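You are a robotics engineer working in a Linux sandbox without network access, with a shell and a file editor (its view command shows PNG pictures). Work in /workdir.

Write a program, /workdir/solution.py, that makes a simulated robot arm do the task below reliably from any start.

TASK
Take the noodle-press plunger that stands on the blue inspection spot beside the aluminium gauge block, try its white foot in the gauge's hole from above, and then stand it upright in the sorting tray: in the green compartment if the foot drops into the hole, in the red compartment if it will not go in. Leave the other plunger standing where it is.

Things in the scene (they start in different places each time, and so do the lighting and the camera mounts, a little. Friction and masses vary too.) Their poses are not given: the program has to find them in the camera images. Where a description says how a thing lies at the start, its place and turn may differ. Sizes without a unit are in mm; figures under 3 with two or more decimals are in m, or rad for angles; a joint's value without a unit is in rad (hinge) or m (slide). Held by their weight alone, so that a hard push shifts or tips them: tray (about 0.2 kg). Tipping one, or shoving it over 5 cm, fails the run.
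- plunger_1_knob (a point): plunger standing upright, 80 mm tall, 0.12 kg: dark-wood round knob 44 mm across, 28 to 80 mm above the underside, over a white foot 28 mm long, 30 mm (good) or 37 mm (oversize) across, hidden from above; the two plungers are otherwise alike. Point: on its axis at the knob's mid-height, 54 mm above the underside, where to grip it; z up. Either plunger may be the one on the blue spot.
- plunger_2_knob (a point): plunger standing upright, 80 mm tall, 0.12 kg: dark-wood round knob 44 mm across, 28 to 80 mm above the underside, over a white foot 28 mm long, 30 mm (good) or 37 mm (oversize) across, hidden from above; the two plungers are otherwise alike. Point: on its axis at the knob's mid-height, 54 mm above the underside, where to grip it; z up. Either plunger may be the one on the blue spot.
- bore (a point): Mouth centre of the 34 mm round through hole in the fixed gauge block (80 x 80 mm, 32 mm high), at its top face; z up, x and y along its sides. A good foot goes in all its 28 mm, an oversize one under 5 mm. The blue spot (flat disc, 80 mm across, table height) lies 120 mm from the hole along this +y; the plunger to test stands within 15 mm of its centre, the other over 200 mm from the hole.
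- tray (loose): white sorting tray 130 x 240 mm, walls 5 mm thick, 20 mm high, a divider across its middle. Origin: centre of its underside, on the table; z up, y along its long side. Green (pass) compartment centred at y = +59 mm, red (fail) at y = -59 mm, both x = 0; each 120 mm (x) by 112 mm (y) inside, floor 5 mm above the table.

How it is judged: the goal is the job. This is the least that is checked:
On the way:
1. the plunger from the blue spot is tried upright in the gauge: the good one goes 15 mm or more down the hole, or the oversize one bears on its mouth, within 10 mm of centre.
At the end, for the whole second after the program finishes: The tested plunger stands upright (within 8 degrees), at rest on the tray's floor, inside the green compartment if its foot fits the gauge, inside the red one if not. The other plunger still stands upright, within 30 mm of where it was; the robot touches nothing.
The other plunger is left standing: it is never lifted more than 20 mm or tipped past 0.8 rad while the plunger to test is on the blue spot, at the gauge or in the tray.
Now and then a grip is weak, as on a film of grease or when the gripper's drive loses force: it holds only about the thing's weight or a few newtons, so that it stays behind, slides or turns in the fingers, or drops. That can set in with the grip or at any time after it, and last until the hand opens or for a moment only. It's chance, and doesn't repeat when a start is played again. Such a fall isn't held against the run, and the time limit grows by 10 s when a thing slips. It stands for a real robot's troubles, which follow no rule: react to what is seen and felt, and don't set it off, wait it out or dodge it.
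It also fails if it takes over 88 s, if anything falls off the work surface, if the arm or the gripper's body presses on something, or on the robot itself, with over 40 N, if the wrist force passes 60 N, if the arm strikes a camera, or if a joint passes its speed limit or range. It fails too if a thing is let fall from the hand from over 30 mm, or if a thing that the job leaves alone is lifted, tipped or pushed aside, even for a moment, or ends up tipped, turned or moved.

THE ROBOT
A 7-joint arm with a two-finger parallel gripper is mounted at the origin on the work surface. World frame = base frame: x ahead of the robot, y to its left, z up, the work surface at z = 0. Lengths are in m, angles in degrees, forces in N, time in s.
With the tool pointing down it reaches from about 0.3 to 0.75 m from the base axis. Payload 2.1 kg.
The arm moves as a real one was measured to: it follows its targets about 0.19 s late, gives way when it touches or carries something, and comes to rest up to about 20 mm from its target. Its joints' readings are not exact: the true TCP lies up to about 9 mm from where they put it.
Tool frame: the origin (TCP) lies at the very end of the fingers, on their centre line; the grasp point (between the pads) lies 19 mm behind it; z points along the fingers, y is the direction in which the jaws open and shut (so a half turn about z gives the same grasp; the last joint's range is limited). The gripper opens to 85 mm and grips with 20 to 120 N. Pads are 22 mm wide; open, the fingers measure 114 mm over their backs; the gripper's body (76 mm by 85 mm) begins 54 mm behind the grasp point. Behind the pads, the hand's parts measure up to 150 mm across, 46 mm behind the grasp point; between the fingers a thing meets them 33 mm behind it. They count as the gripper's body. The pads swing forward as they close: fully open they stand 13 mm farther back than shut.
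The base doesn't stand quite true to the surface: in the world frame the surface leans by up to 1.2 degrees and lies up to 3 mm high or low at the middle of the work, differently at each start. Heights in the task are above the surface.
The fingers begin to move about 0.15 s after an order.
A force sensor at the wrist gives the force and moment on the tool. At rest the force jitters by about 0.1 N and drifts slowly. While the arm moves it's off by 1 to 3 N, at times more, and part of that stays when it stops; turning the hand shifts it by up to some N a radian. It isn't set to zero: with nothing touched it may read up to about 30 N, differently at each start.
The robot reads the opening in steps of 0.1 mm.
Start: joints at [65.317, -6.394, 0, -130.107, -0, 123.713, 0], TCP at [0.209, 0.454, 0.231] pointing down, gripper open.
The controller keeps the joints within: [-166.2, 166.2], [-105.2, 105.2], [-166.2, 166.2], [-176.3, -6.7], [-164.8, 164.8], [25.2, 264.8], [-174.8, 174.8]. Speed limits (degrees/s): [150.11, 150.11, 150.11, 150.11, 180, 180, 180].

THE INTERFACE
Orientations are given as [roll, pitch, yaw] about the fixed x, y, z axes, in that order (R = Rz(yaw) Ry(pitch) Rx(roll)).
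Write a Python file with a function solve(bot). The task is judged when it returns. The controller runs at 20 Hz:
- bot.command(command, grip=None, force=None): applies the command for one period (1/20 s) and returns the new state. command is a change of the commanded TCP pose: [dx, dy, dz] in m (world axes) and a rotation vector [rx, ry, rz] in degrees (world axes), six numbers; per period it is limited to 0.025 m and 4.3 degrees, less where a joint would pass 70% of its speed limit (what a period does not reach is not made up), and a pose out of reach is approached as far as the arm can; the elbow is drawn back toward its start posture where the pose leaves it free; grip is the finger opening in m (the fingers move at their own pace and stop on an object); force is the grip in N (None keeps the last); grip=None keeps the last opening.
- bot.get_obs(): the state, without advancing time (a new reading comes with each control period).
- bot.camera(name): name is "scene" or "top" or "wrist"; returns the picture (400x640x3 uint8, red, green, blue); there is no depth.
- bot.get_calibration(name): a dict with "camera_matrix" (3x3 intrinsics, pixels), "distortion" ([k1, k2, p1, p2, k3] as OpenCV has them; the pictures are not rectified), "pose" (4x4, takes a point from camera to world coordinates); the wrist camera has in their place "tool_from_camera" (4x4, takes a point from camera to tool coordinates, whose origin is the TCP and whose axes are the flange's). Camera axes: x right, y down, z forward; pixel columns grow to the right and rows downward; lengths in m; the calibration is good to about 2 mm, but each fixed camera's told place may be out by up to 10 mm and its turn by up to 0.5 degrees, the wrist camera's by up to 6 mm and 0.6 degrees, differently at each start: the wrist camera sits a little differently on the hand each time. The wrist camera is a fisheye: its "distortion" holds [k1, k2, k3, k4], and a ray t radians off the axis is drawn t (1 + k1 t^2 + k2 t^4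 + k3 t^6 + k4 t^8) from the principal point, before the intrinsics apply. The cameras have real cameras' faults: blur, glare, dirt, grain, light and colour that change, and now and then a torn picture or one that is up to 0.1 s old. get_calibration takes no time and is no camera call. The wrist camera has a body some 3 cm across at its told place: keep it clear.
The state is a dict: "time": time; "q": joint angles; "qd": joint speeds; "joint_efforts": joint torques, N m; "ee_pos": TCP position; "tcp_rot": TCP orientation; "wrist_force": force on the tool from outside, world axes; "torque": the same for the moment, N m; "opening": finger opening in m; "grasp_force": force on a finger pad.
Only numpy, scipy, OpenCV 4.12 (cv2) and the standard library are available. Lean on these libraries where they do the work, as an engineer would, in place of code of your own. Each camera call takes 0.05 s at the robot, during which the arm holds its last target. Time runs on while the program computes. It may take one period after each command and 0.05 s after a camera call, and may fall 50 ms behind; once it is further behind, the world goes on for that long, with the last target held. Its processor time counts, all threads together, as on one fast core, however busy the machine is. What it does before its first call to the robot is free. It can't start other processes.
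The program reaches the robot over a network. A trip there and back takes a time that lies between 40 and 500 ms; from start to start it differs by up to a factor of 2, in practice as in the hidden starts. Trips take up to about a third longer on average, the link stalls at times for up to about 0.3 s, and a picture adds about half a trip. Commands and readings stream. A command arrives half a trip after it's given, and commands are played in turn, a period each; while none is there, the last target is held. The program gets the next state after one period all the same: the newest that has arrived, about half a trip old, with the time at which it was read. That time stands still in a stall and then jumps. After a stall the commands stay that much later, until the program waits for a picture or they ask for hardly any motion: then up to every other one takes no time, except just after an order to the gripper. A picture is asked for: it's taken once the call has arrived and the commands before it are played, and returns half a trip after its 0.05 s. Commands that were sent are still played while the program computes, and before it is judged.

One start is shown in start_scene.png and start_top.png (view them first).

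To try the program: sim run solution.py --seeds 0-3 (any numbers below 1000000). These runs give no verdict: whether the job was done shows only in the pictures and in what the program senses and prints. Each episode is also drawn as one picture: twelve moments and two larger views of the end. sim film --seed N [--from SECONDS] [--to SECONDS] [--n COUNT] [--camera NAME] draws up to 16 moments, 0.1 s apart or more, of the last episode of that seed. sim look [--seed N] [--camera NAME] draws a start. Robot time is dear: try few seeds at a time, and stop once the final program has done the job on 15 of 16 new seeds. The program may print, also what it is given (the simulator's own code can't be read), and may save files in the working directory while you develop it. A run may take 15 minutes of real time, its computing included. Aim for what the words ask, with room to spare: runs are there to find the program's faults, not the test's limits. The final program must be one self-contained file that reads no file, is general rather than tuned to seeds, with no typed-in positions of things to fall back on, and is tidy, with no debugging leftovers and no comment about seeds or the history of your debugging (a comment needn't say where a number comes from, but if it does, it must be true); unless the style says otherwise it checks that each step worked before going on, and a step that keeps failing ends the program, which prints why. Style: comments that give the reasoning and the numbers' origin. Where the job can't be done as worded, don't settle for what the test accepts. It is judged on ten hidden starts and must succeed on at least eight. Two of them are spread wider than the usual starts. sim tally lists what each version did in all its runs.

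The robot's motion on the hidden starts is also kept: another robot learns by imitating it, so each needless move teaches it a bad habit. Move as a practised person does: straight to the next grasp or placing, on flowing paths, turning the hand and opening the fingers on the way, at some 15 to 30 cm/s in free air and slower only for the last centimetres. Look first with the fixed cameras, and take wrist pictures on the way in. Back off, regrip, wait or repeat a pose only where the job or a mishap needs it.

View /workdir/start_scene.png

View /workdir/start_top.png

```bash
cd /workdir; ls -la; sim --help; sim run --help; sim look --help; sim film --help; nproc; python3 -c "import cv2,scipy;print(cv2.__version__,scipy.__version__)"
```

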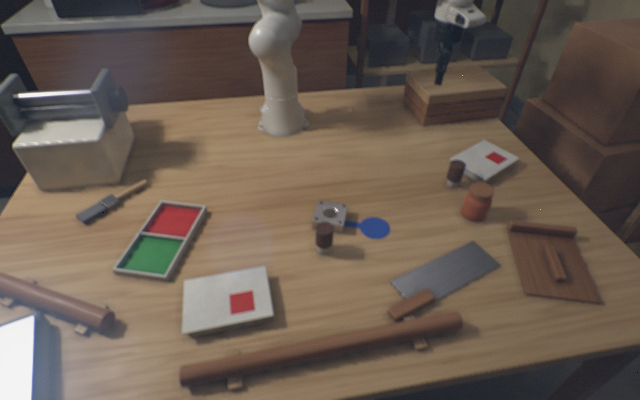

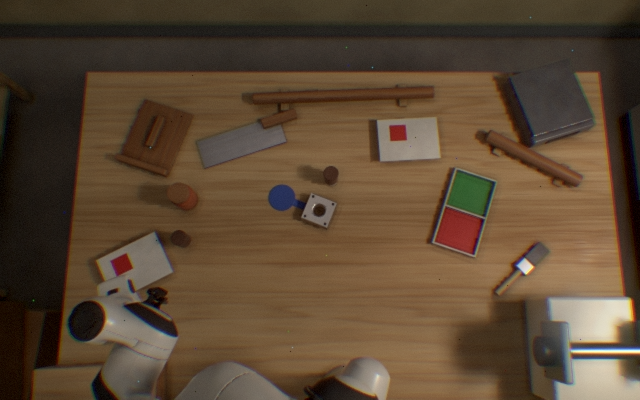

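```text
total 688
drwxr-xr-x  3 agent agent   4096 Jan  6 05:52 .
drwxr-xr-x 23 root  root    4096 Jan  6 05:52 ..
drwxr-xr-x  2 agent agent   4096 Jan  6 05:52 pics
-rw-r--r--  1 agent agent 343027 Jan  1  1970 start_scene.png
-rw-r--r--  1 agent agent 344884 Jan  1  1970 start_top.png
usage: sim [-h] {run,look,film,tally} ...

positional arguments:
  {run,look,film,tally}

options:
  -h, --help            show this help message and exit
usage: sim run [-h] [--seeds SEEDS] [--film] program

positional arguments:
  program

options:
  -h, --help     show this help message and exit
  --seeds SEEDS
  --film
usage: sim look [-h] [--seed SEED] [--camera CAMERA]

options:
  -h, --help       show this help message and exit
  --seed SEED
  --camera CAMERA
usage: sim film [-h] [--seed SEED] [--from START] [--to STOP] [--n N]
                [--camera CAMERA]

options:
  -h, --help       show this help message and exit
  --seed SEED
  --from START
  --to STOP
  --n N
  --camera CAMERA
4
4.12.0 1.16.1
```

```bash
cd /workdir; ls pics; for s in 0 1 2 3 4 5; do sim look --seed $s --camera top;  sim look --seed $s --camera scene; done; sim look --seed 0 --camera wrist; ls pics
```

```text
picture: /workdir/pics/look_1.png
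picture: /workdir/pics/look_2.png
picture: /workdir/pics/look_3.png
picture: /workdir/pics/look_4.png
picture: /workdir/pics/look_5.png
picture: /workdir/pics/look_6.png
picture: /workdir/pics/look_7.png
picture: /workdir/pics/look_8.png
picture: /workdir/pics/look_9.png
picture: /workdir/pics/look_10.png
picture: /workdir/pics/look_11.png
picture: /workdir/pics/look_12.png
picture: /workdir/pics/look_13.png
look_1.png
look_10.png
look_11.png
look_12.png
look_13.png
look_2.png
look_3.png
look_4.png
look_5.png
look_6.png
look_7.png
look_8.png
look_9.png
```

```bash
cd /workdir; python3 -c "
import cv2,numpy as np
I=[cv2.imread(f'pics/look_{i}.png') for i in range(1,14)]
print([i.shape for i in I])
cv2.imwrite('m1.png',np.vstack([np.hstack(I[2*k:2*k+2]) for k in range(3)]))
cv2.imwrite('m2.png',np.vstack([np.hstack(I[2*k:2*k+2]) for k in range(3,6)]))
"
```

View /workdir/m1.png

View /workdir/m2.png

View /workdir/pics/look_13.png

```text
[(400, 640, 3), (400, 640, 3), (400, 640, 3), (400, 640, 3), (400, 640, 3), (400, 640, 3), (400, 640, 3), (400, 640, 3), (400, 640, 3), (400, 640, 3), (400, 640, 3), (400, 640, 3), (400, 640, 3)]
```

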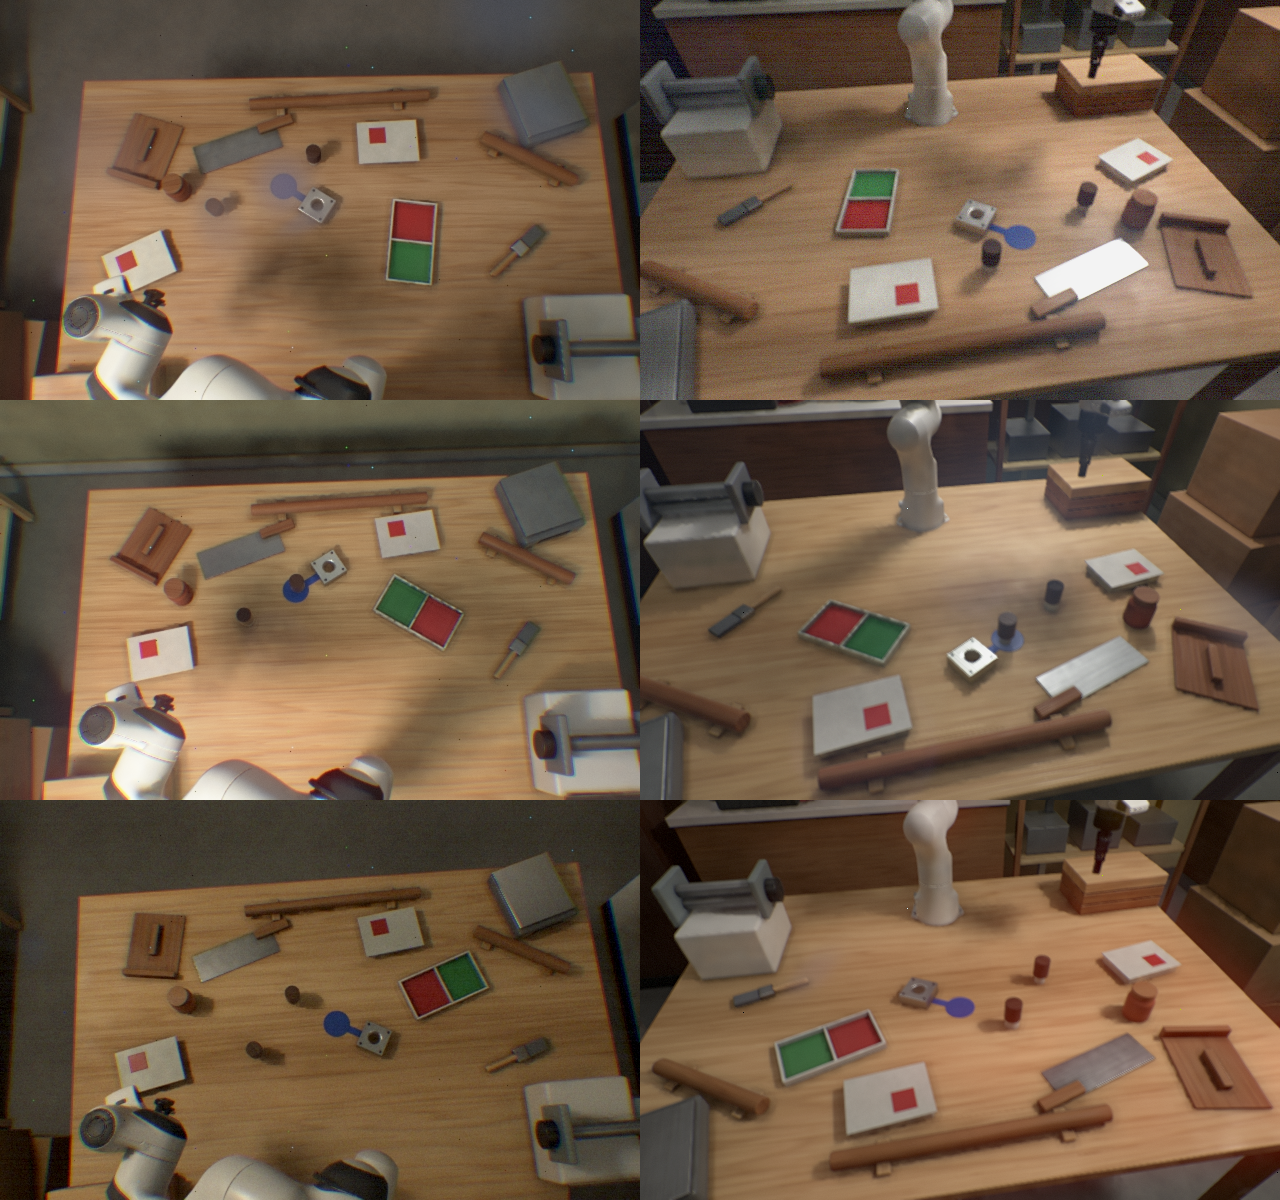

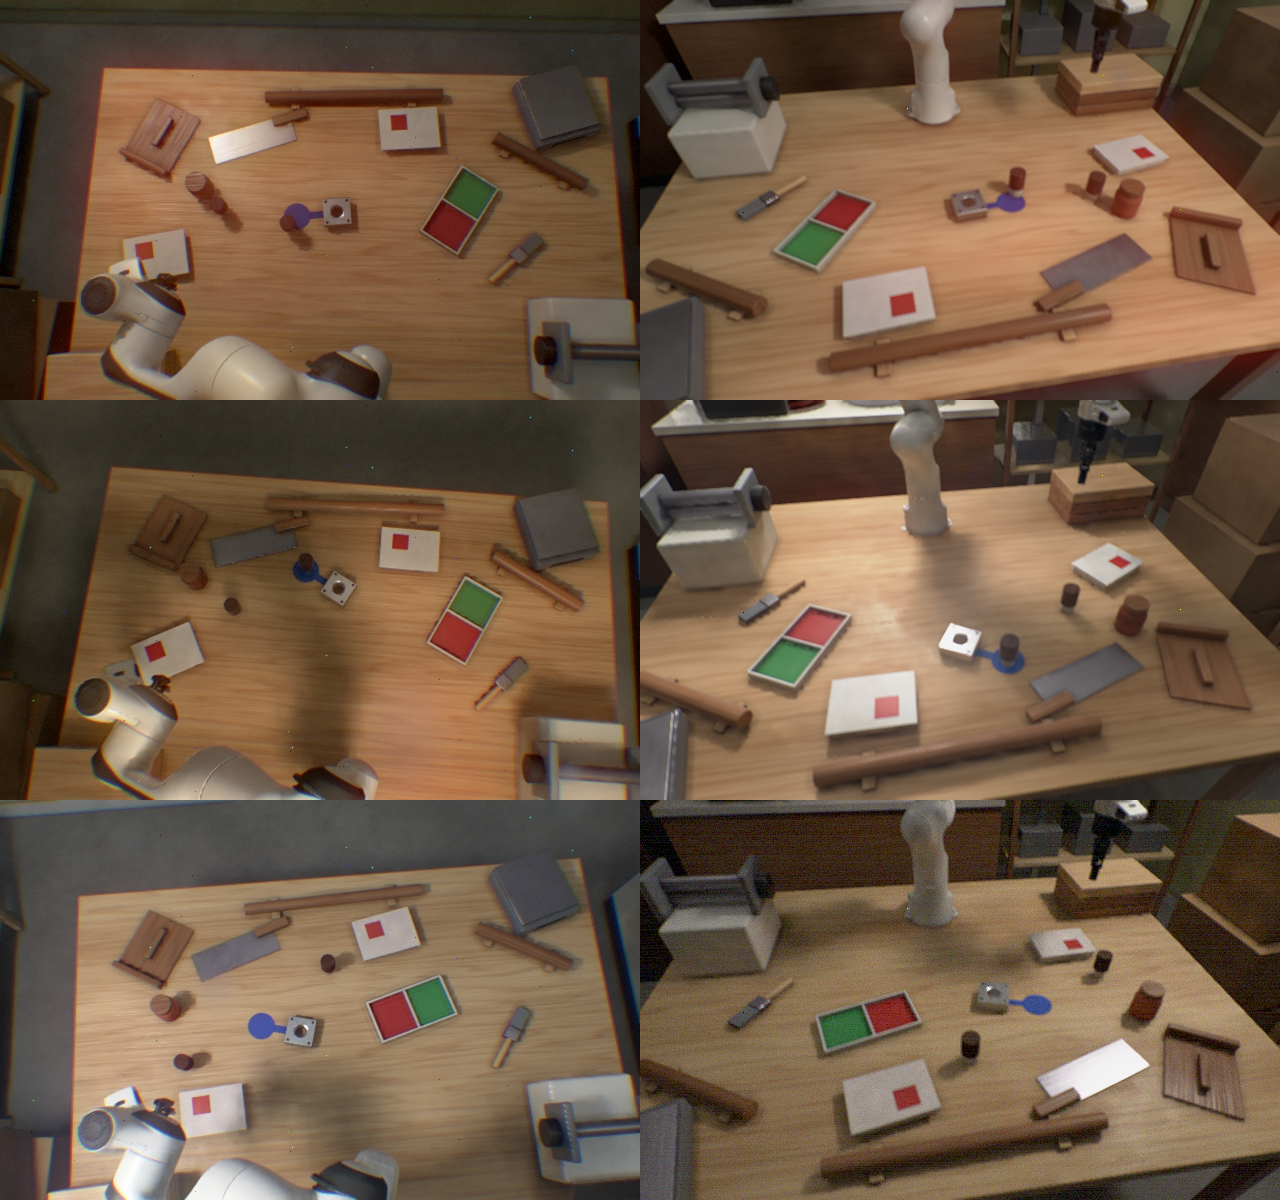

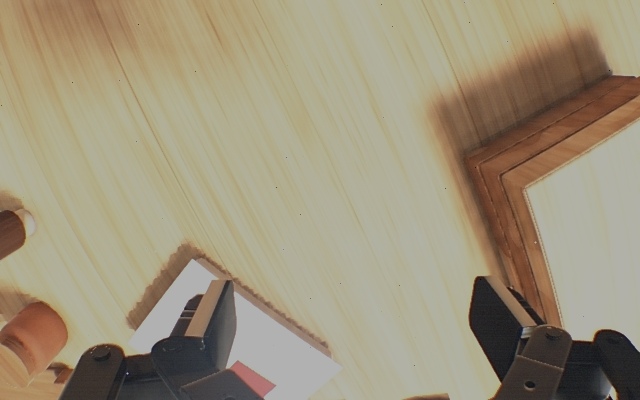

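```bash
cd /workdir; mkdir -p data; cat > grab.py <<'E'
import numpy as np, cv2, pickle, time, os, glob
def solve(bot):
    n=len(glob.glob('/workdir/data/start_*.pkl'))
    d={'cal':{c:bot.get_calibration(c) for c in ('scene','top','wrist')},'obs':bot.get_obs()}
    for c in ('top','scene','wrist','top','scene'):
        d.setdefault(c,[]).append(bot.camera(c)); print(c,bot.get_obs()['time'])
    tag='%d_%d'%(time.time()*1000%1e9,os.getpid())
    print(tag)
    pickle.dump(d,open(f'/workdir/data/start_{tag}.pkl','wb'))
    np.set_printoptions(precision=4,suppress=True)
    print(d['cal']); print(d['obs'])
E
sim run grab.py --seeds 0-2; ls data pics
```

```text
seed 0: ran (3.03 s)
  peaks (forces smoothed over 0.04 s; joint_speed as a share of its limit): {'wrist_N': 0.04, 'joint_speed': 0.0}
  printed:
    top 0.2333
    scene 0.6
    wrist 0.9417
    top 1.2583
    scene 1.6333
    214853165_1582
    {'scene': {'camera_matrix': array([[383.9556,   0.    , 321.6167],
           [  0.    , 384.0722, 199.9611],
           [  0.    ,   0.    ,   1.    ]]), 'distortion': array([0., 0., 0., 0., 0.]), 'pose': array([[ 0.1447,  0.685 , -0.7141,  1.1934],
           [ 0.9893, -0.0866,  0.1173, -0.0772],
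           [ 0.0185, -0.7234, -0.6902,  0.7431],
           [ 0.    ,  0.    ,  0.    ,  1.    ]])}, 'top': {'camera_matrix': array([[504.2222,   0.    , 333.5   ],
           [  0.    , 504.2222, 211.3889],
           [  0.    ,   0.    ,   1.    ]]), 'distortion': array([-0.0024,  0.    ,  0.    ,  0.    ,  0.    ]), 'pose': array([[-0.0241, -0.9763,  0.2151,  0.1976],
           [-0.9996,  0.0265,  0.0081,  0.0106],
           [-0.0136, -0.2148, -0.9766,  1.4659],
           [ 0.    ,  0.    ,  0.    ,  1.    ]])}, 'wrist': {'camera_matrix': array([[419.3,   0. , 319.5],
           [  0. , 419. , 199.5],
           [  0. ,   0. ,   1. ]]), 'distortion': array([-0.012,  0.   ,  0.   ,  0.   ]), 'tool_from_camera': array([[-0.0003,  0.9587,  0.2845, -0.0713],
           [-1.    , -0.0004,  0.    ,  0.0109],
           [ 0.0001, -0.2845,  0.9587, -0.1419],
           [ 0.    ,  0.    ,  0.    ,  1.    ]])}}
    {'time': 0.0, 'q': array([  65.3162,   -6.0411,    0.0019, -130.0718,   -0.0005,  123.7153,
              0.0019]), 'qd': array([-0.1119, -0.0394, -0.1019,  0.0017,  0.0522,  0.157 ,  0.0279]), 'joint_efforts': array([ -0.1396, -28.0056,  -0.2603,  23.2589,   0.6582,   2.5199,
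            -0.0595]), 'ee_pos': array([0.2086, 0.454 , 0.2285]), 'tcp_rot': array([179.9994,   0.3154,  65.3165]), 'wrist_force': array([  3.3715,   6.4188, -10.7476]), 'torque': array([ 0.1479, -0.2021, -0.0775]), 'grasp_force': 0.0, 'opening': 0.08537600000000001}
seed 1: ran (3.08 s)
  peaks (forces smoothed over 0.04 s; joint_speed as a share of its limit): {'wrist_N': 0.03, 'joint_speed': 0.0}
  printed:
    top 0.2417
    scene 0.6417
    wrist 0.9583
    top 1.35
    scene 1.6667
    214851823_1585
    {'scene': {'camera_matrix': array([[383.9556,   0.    , 321.6167],
           [  0.    , 384.0722, 199.9611],
           [  0.    ,   0.    ,   1.    ]]), 'distortion': array([0., 0., 0., 0., 0.]), 'pose': array([[ 0.182 ,  0.6503, -0.7376,  1.2091],
           [ 0.9833, -0.1163,  0.1401, -0.0884],
           [ 0.0054, -0.7507, -0.6606,  0.688 ],
           [ 0.    ,  0.    ,  0.    ,  1.    ]])}, 'top': {'camera_matrix': array([[504.2222,   0.    , 333.5   ],
           [  0.    , 504.2222, 211.3889],
           [  0.    ,   0.    ,   1.    ]]), 'distortion': array([-0.0024,  0.    ,  0.    ,  0.    ,  0.    ]), 'pose': array([[-0.0355, -0.978 ,  0.2055,  0.1992],
           [-0.9993,  0.0369,  0.0031,  0.0407],
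           [-0.0106, -0.2053, -0.9786,  1.4862],
           [ 0.    ,  0.    ,  0.    ,  1.    ]])}, 'wrist': {'camera_matrix': array([[419.3,   0. , 319.5],
           [  0. , 419. , 199.5],
           [  0. ,   0. ,   1. ]]), 'distortion': array([-0.012,  0.   ,  0.   ,  0.   ]), 'tool_from_camera': array([[-0.0003,  0.9587,  0.2845, -0.0713],
           [-1.    , -0.0004,  0.    ,  0.0109],
           [ 0.0001, -0.2845,  0.9587, -0.1419],
           [ 0.    ,  0.    ,  0.    ,  1.    ]])}}
    {'time': 0.0, 'q': array([  65.3174,   -6.037 ,    0.0002, -130.0727,   -0.0003,  123.7189,
             -0.0005]), 'qd': array([-0.0949, -0.0034,  0.119 ,  0.1062,  0.0665,  0.0837,  0.0356]), 'joint_efforts': array([ -0.4131, -27.5426,  -0.5603,  23.4259,   0.6682,   2.5602,
            -0.0602]), 'ee_pos': array([0.2086, 0.454 , 0.2285]), 'tcp_rot': array([179.9997,   0.3169,  65.3183]), 'wrist_force': array([ 0.939 , -6.1629, -2.7726]), 'torque': array([-0.0618,  0.012 , -0.0754]), 'grasp_force': 0.0, 'opening': 0.08537600000000001}
seed 2: ran (3.43 s)
  peaks (forces smoothed over 0.04 s; joint_speed as a share of its limit): {'wrist_N': 0.06, 'joint_speed': 0.0}
  printed:
    top 0.3167
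    scene 0.725
    wrist 1.1
    top 1.575
    scene 2.0083
    214852733_1583
    {'scene': {'camera_matrix': array([[383.9556,   0.    , 321.6167],
           [  0.    , 384.0722, 199.9611],
           [  0.    ,   0.    ,   1.    ]]), 'distortion': array([0., 0., 0., 0., 0.]), 'pose': array([[ 0.1346,  0.6827, -0.7182,  1.2086],
           [ 0.9909, -0.092 ,  0.0983, -0.0696],
           [ 0.0011, -0.7249, -0.6889,  0.7242],
           [ 0.    ,  0.    ,  0.    ,  1.    ]])}, 'top': {'camera_matrix': array([[504.2222,   0.    , 333.5   ],
           [  0.    , 504.2222, 211.3889],
           [  0.    ,   0.    ,   1.    ]]), 'distortion': array([-0.0024,  0.    ,  0.    ,  0.    ,  0.    ]), 'pose': array([[-0.0779, -0.9715,  0.224 ,  0.1843],
           [-0.9969,  0.0787, -0.0052,  0.0334],
           [-0.0125, -0.2238, -0.9746,  1.4894],
           [ 0.    ,  0.    ,  0.    ,  1.    ]])}, 'wrist': {'camera_matrix': array([[419.3,   0. , 319.5],
           [  0. , 419. , 199.5],
           [  0. ,   0. ,   1. ]]), 'distortion': array([-0.012,  0.   ,  0.   ,  0.   ]), 'tool_from_camera': array([[-0.0003,  0.9587,  0.2845, -0.0713],
           [-1.    , -0.0004,  0.    ,  0.0109],
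           [ 0.0001, -0.2845,  0.9587, -0.1419],
           [ 0.    ,  0.    ,  0.    ,  1.    ]])}}
    {'time': 0.0, 'q': array([  65.319 ,   -6.0406,    0.001 , -130.072 ,   -0.0015,  123.7193,
              0.0003]), 'qd': array([ 0.0725,  0.0559,  0.0627, -0.0649,  0.0544,  0.0213, -0.0165]), 'joint_efforts': array([ -0.0724, -28.1089,  -0.1919,  23.2208,   0.6587,   2.5113,
            -0.0655]), 'ee_pos': array([0.2086, 0.454 , 0.2285]), 'tcp_rot': array([179.9987,   0.312 ,  65.3205]), 'wrist_force': array([-0.2526, -2.3126, -9.2349]), 'torque': array([ 0.0916,  0.1287, -0.037 ]), 'grasp_force': 0.0, 'opening': 0.08537600000000001}
3 run
data:
start_214851823_1585.pkl
start_214852733_1583.pkl
start_214853165_1582.pkl

pics:
look_1.png
look_10.png
look_11.png
look_12.png
look_13.png
look_2.png
look_3.png
look_4.png
look_5.png
look_6.png
look_7.png
look_8.png
look_9.png
```

```bash
cd /workdir; cd data; mv start_214853165_1582.pkl s0.pkl; mv start_214851823_1585.pkl s1.pkl; mv start_214852733_1583.pkl s2.pkl; cd ..; python3 -c "
import cv2,numpy as np,pickle
D=[pickle.load(open(f'data/s{i}.pkl','rb')) for i in range(3)]
cv2.imwrite('m1.png',np.vstack([np.hstack([d['top'][1],d['scene'][1]]) for d in D])[...,::-1])
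"; sim tally
```

View /workdir/m1.png

```text
version 1, grab.py: 3 runs, on seeds 0-2; peak wrist force 0 N, highest fall 0 mm, largest shift of a thing to be left alone 0 mm
The program as it stands hasn't run.
```

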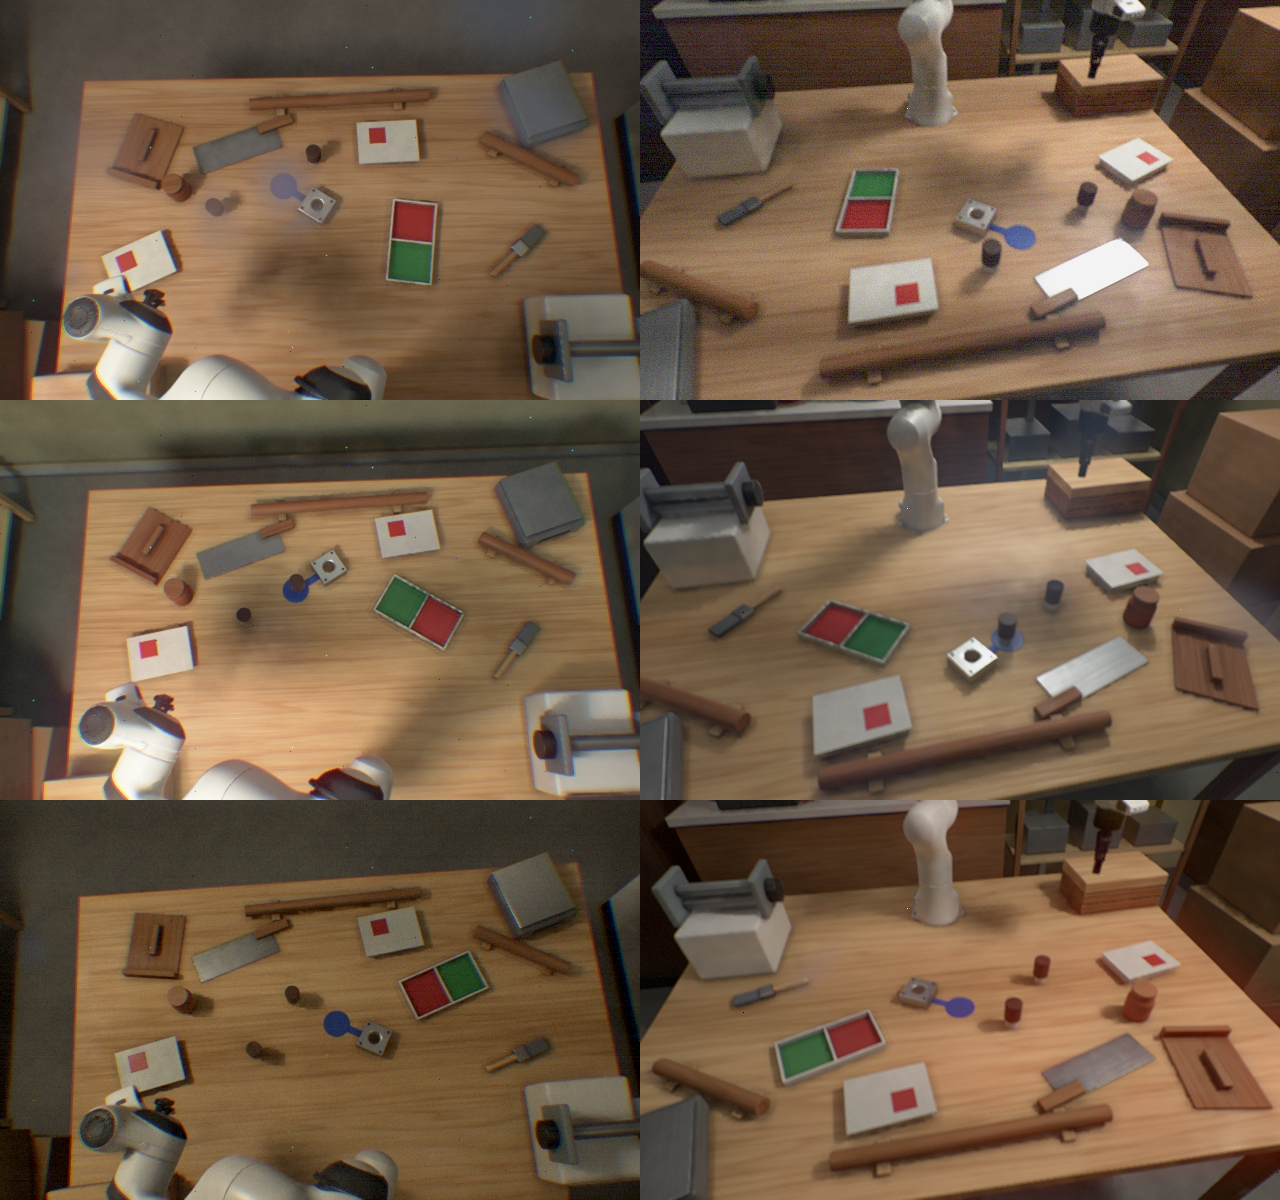

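```bash
cd /workdir; mkdir -p looks; time (for s in $(seq 0 59); do for c in top scene; do p=$(sim look --seed $s --camera $c | sed 's/picture: //'); mv $p looks/${c}_$s.png; done; done); python3 -c "
import cv2,numpy as np
for m in range(2):
    T=[]
    for s in range(30*m,30*m+30):
        i=cv2.imread(f'looks/top_{s}.png')[100:320,140:520].copy(); cv2.putText(i,str(s),(5,20),0,.7,(255,255,255),2); T.append(i)
    cv2.imwrite(f'm{m+1}.png',np.vstack([np.hstack(T[5*k:5*k+5]) for k in range(6)]))
"
```

View /workdir/m1.png

View /workdir/m2.png

```text

real	4m16.087s
user	0m5.552s
sys	0m1.656s
```

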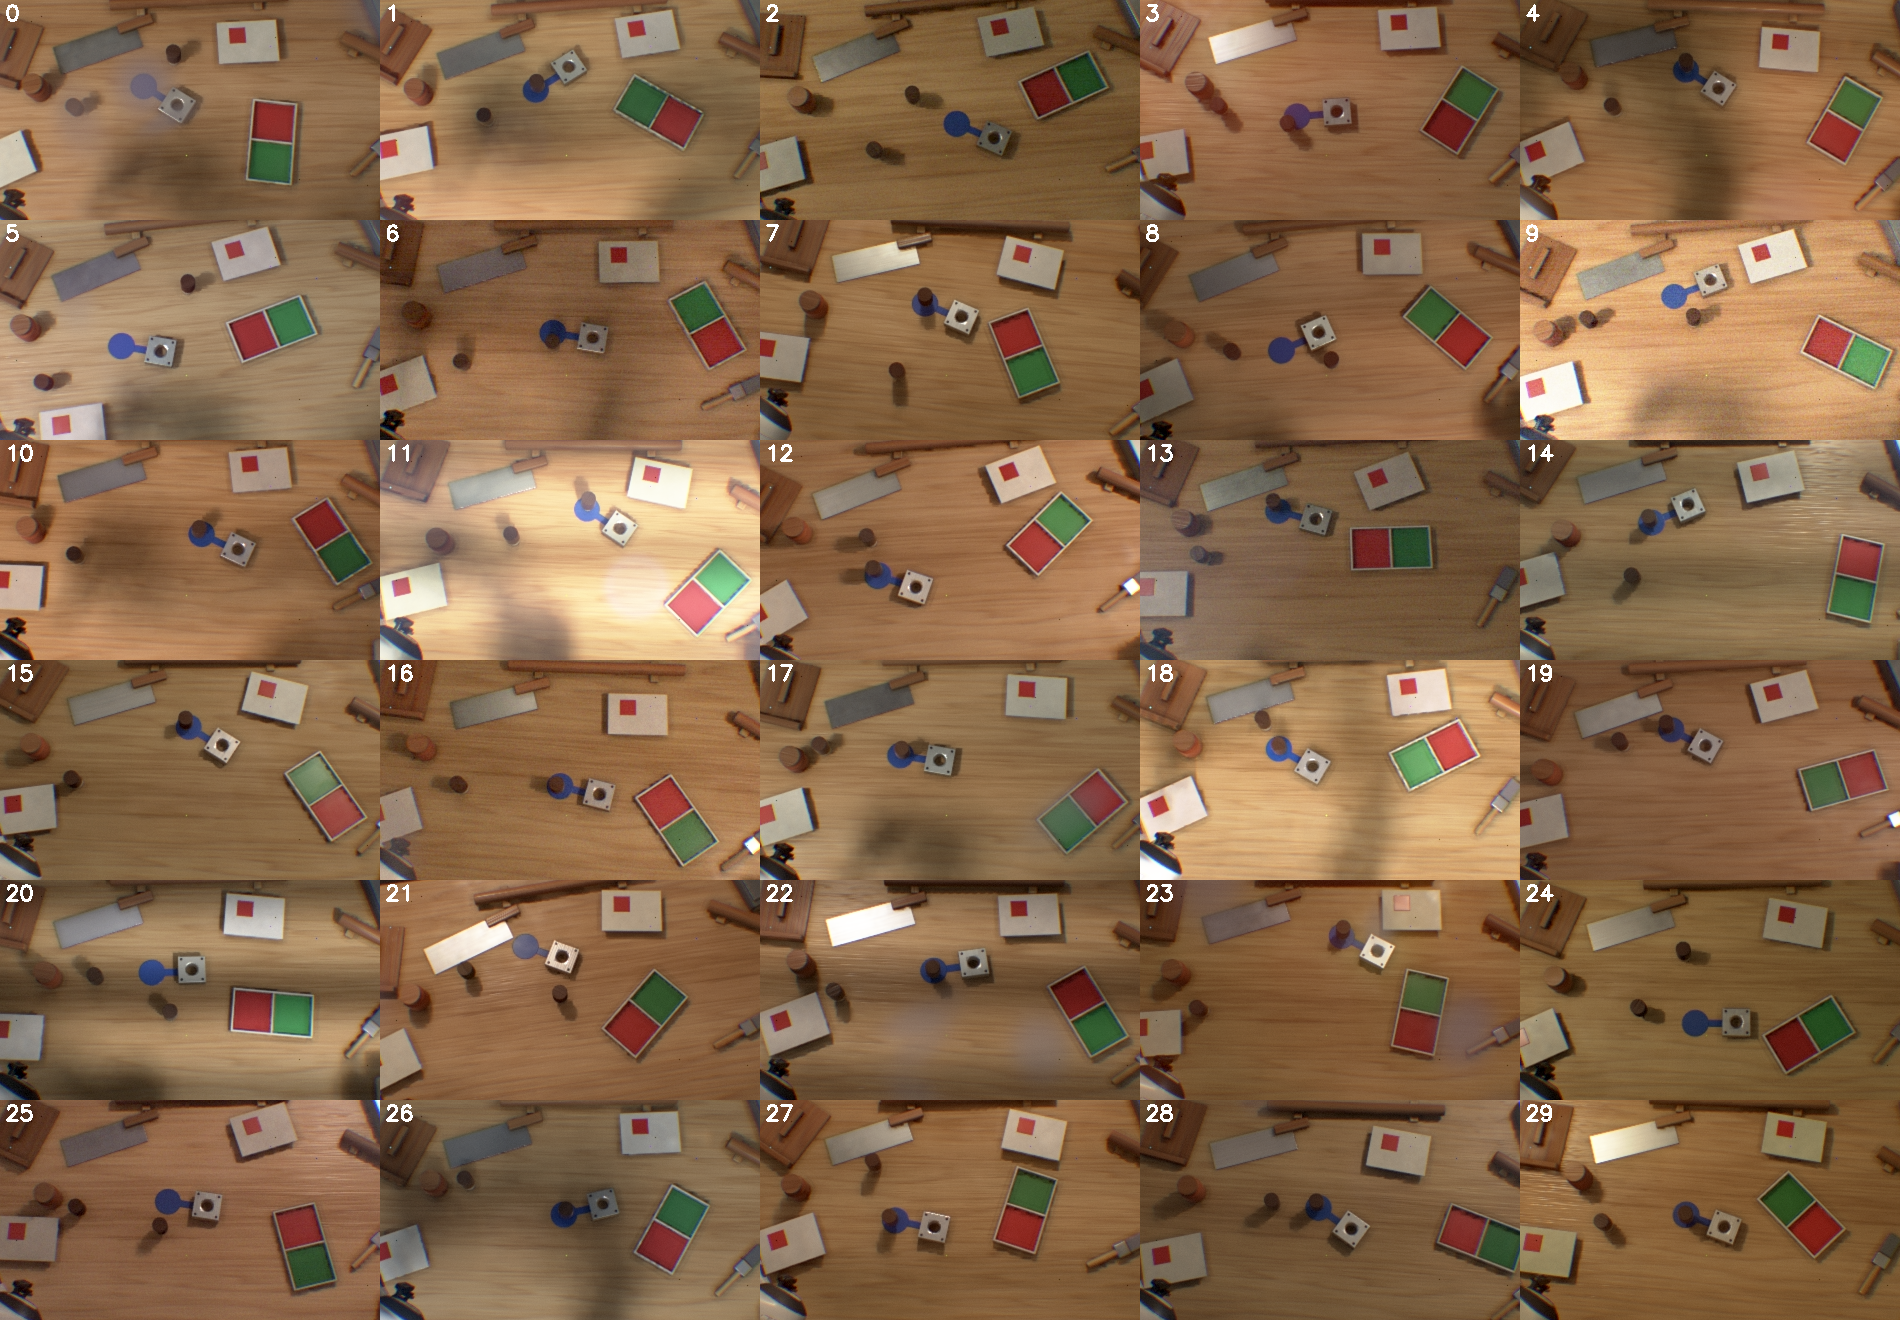

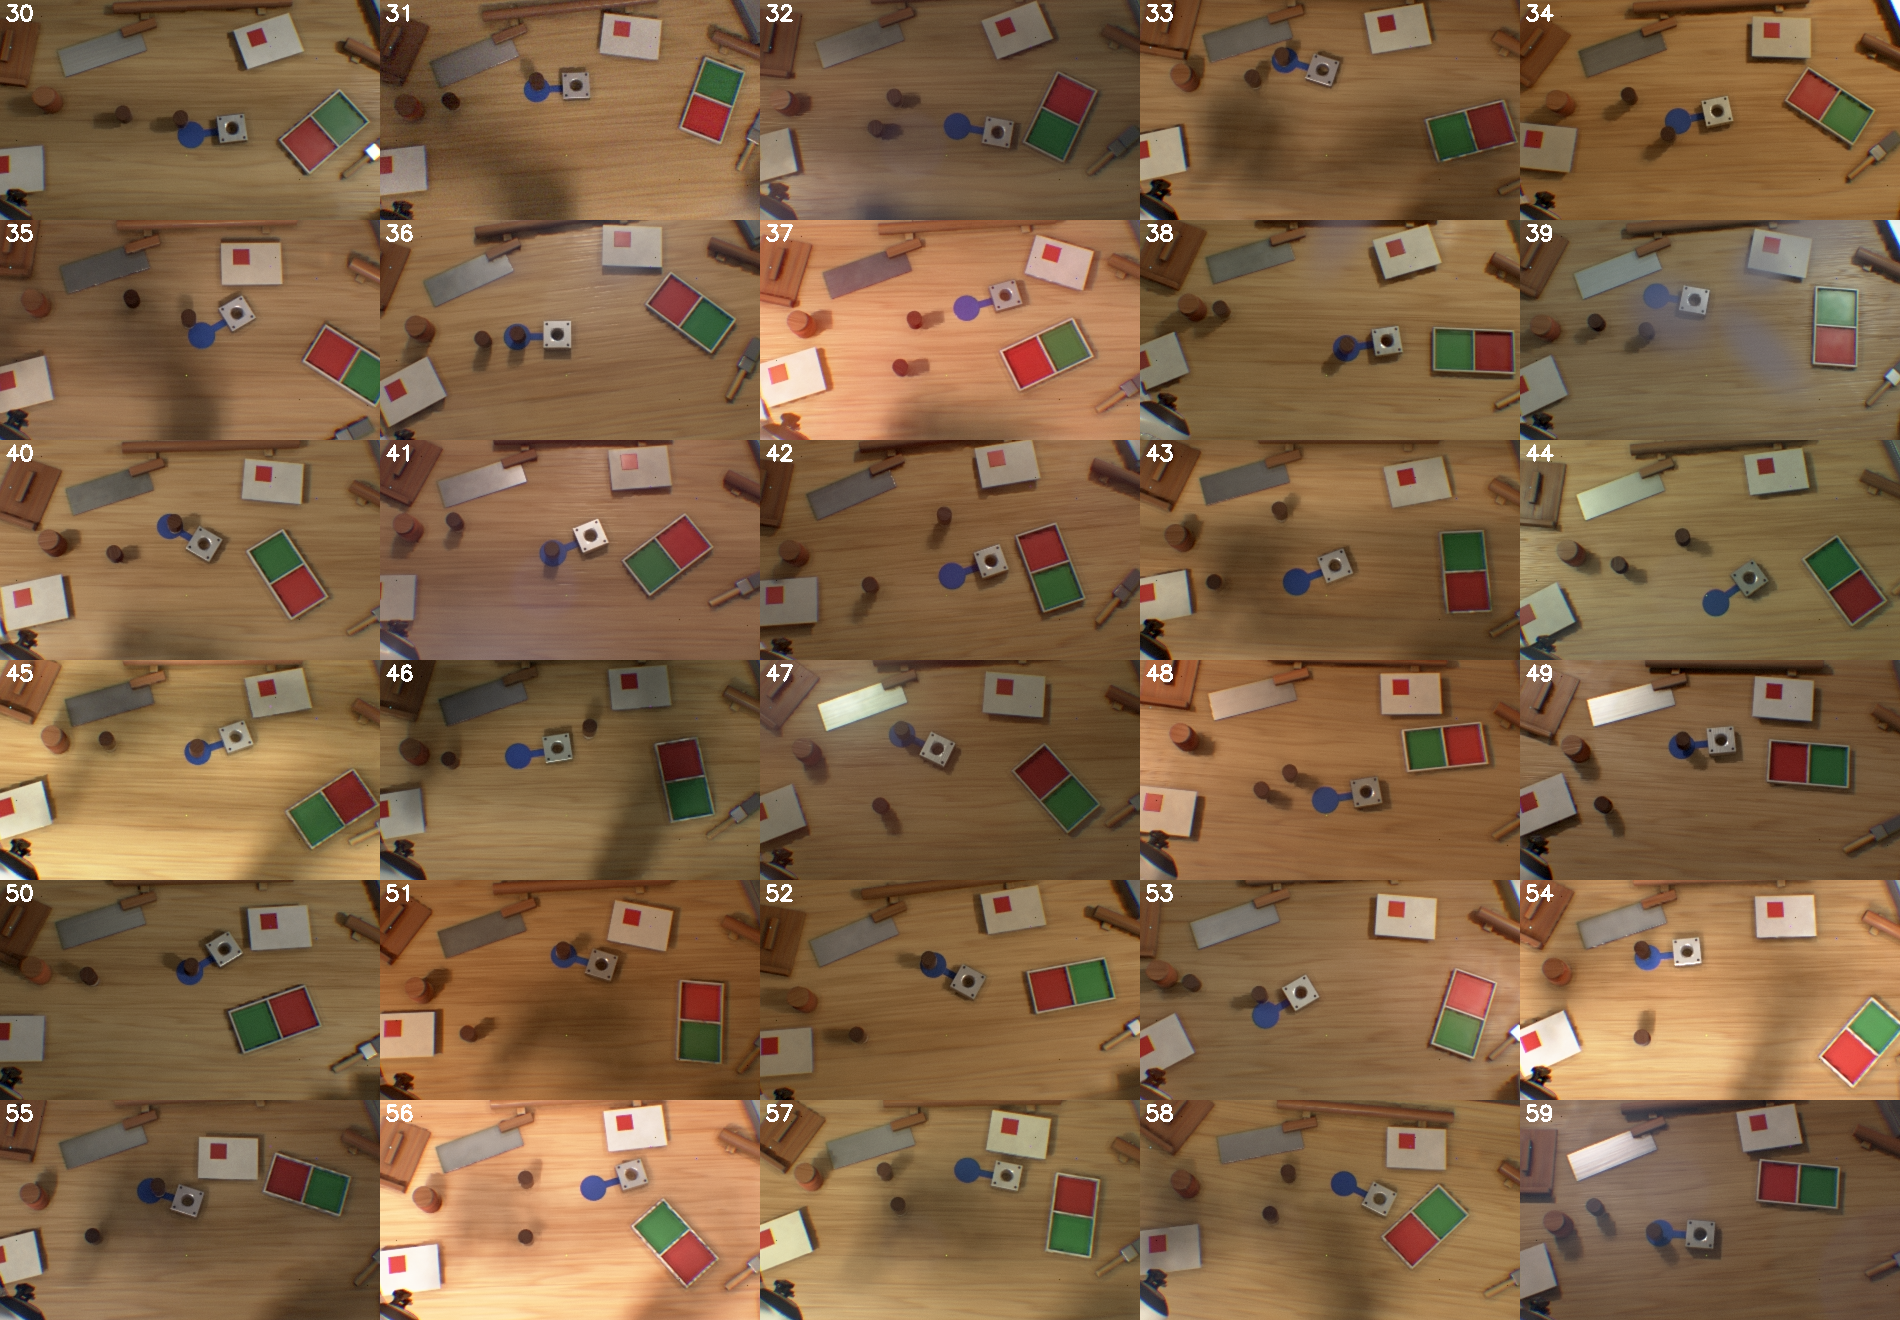

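```bash
cd /workdir; python3 -c "
import cv2,numpy as np
T=[]
for s in range(30):
    i=cv2.imread(f'looks/scene_{s}.png')[130:310,160:540].copy(); cv2.putText(i,str(s),(5,20),0,.7,(255,255,255),2); T.append(i)
cv2.imwrite('m1.png',np.vstack([np.hstack(T[5*k:5*k+5]) for k in range(6)]))
T=[]
for s in (1,3,6,13):
    T.append(np.hstack([cv2.resize(cv2.imread(f'looks/top_{s}.png')[140:250,160:380],None,fx=4,fy=4,interpolation=cv2.INTER_CUBIC),cv2.resize(cv2.imread(f'looks/scene_{s}.png')[165:275,300:520],None,fx=4,fy=4,interpolation=cv2.INTER_CUBIC)]))
cv2.imwrite('m2.png',np.vstack(T))
"
```

View /workdir/m1.png

View /workdir/m2.png

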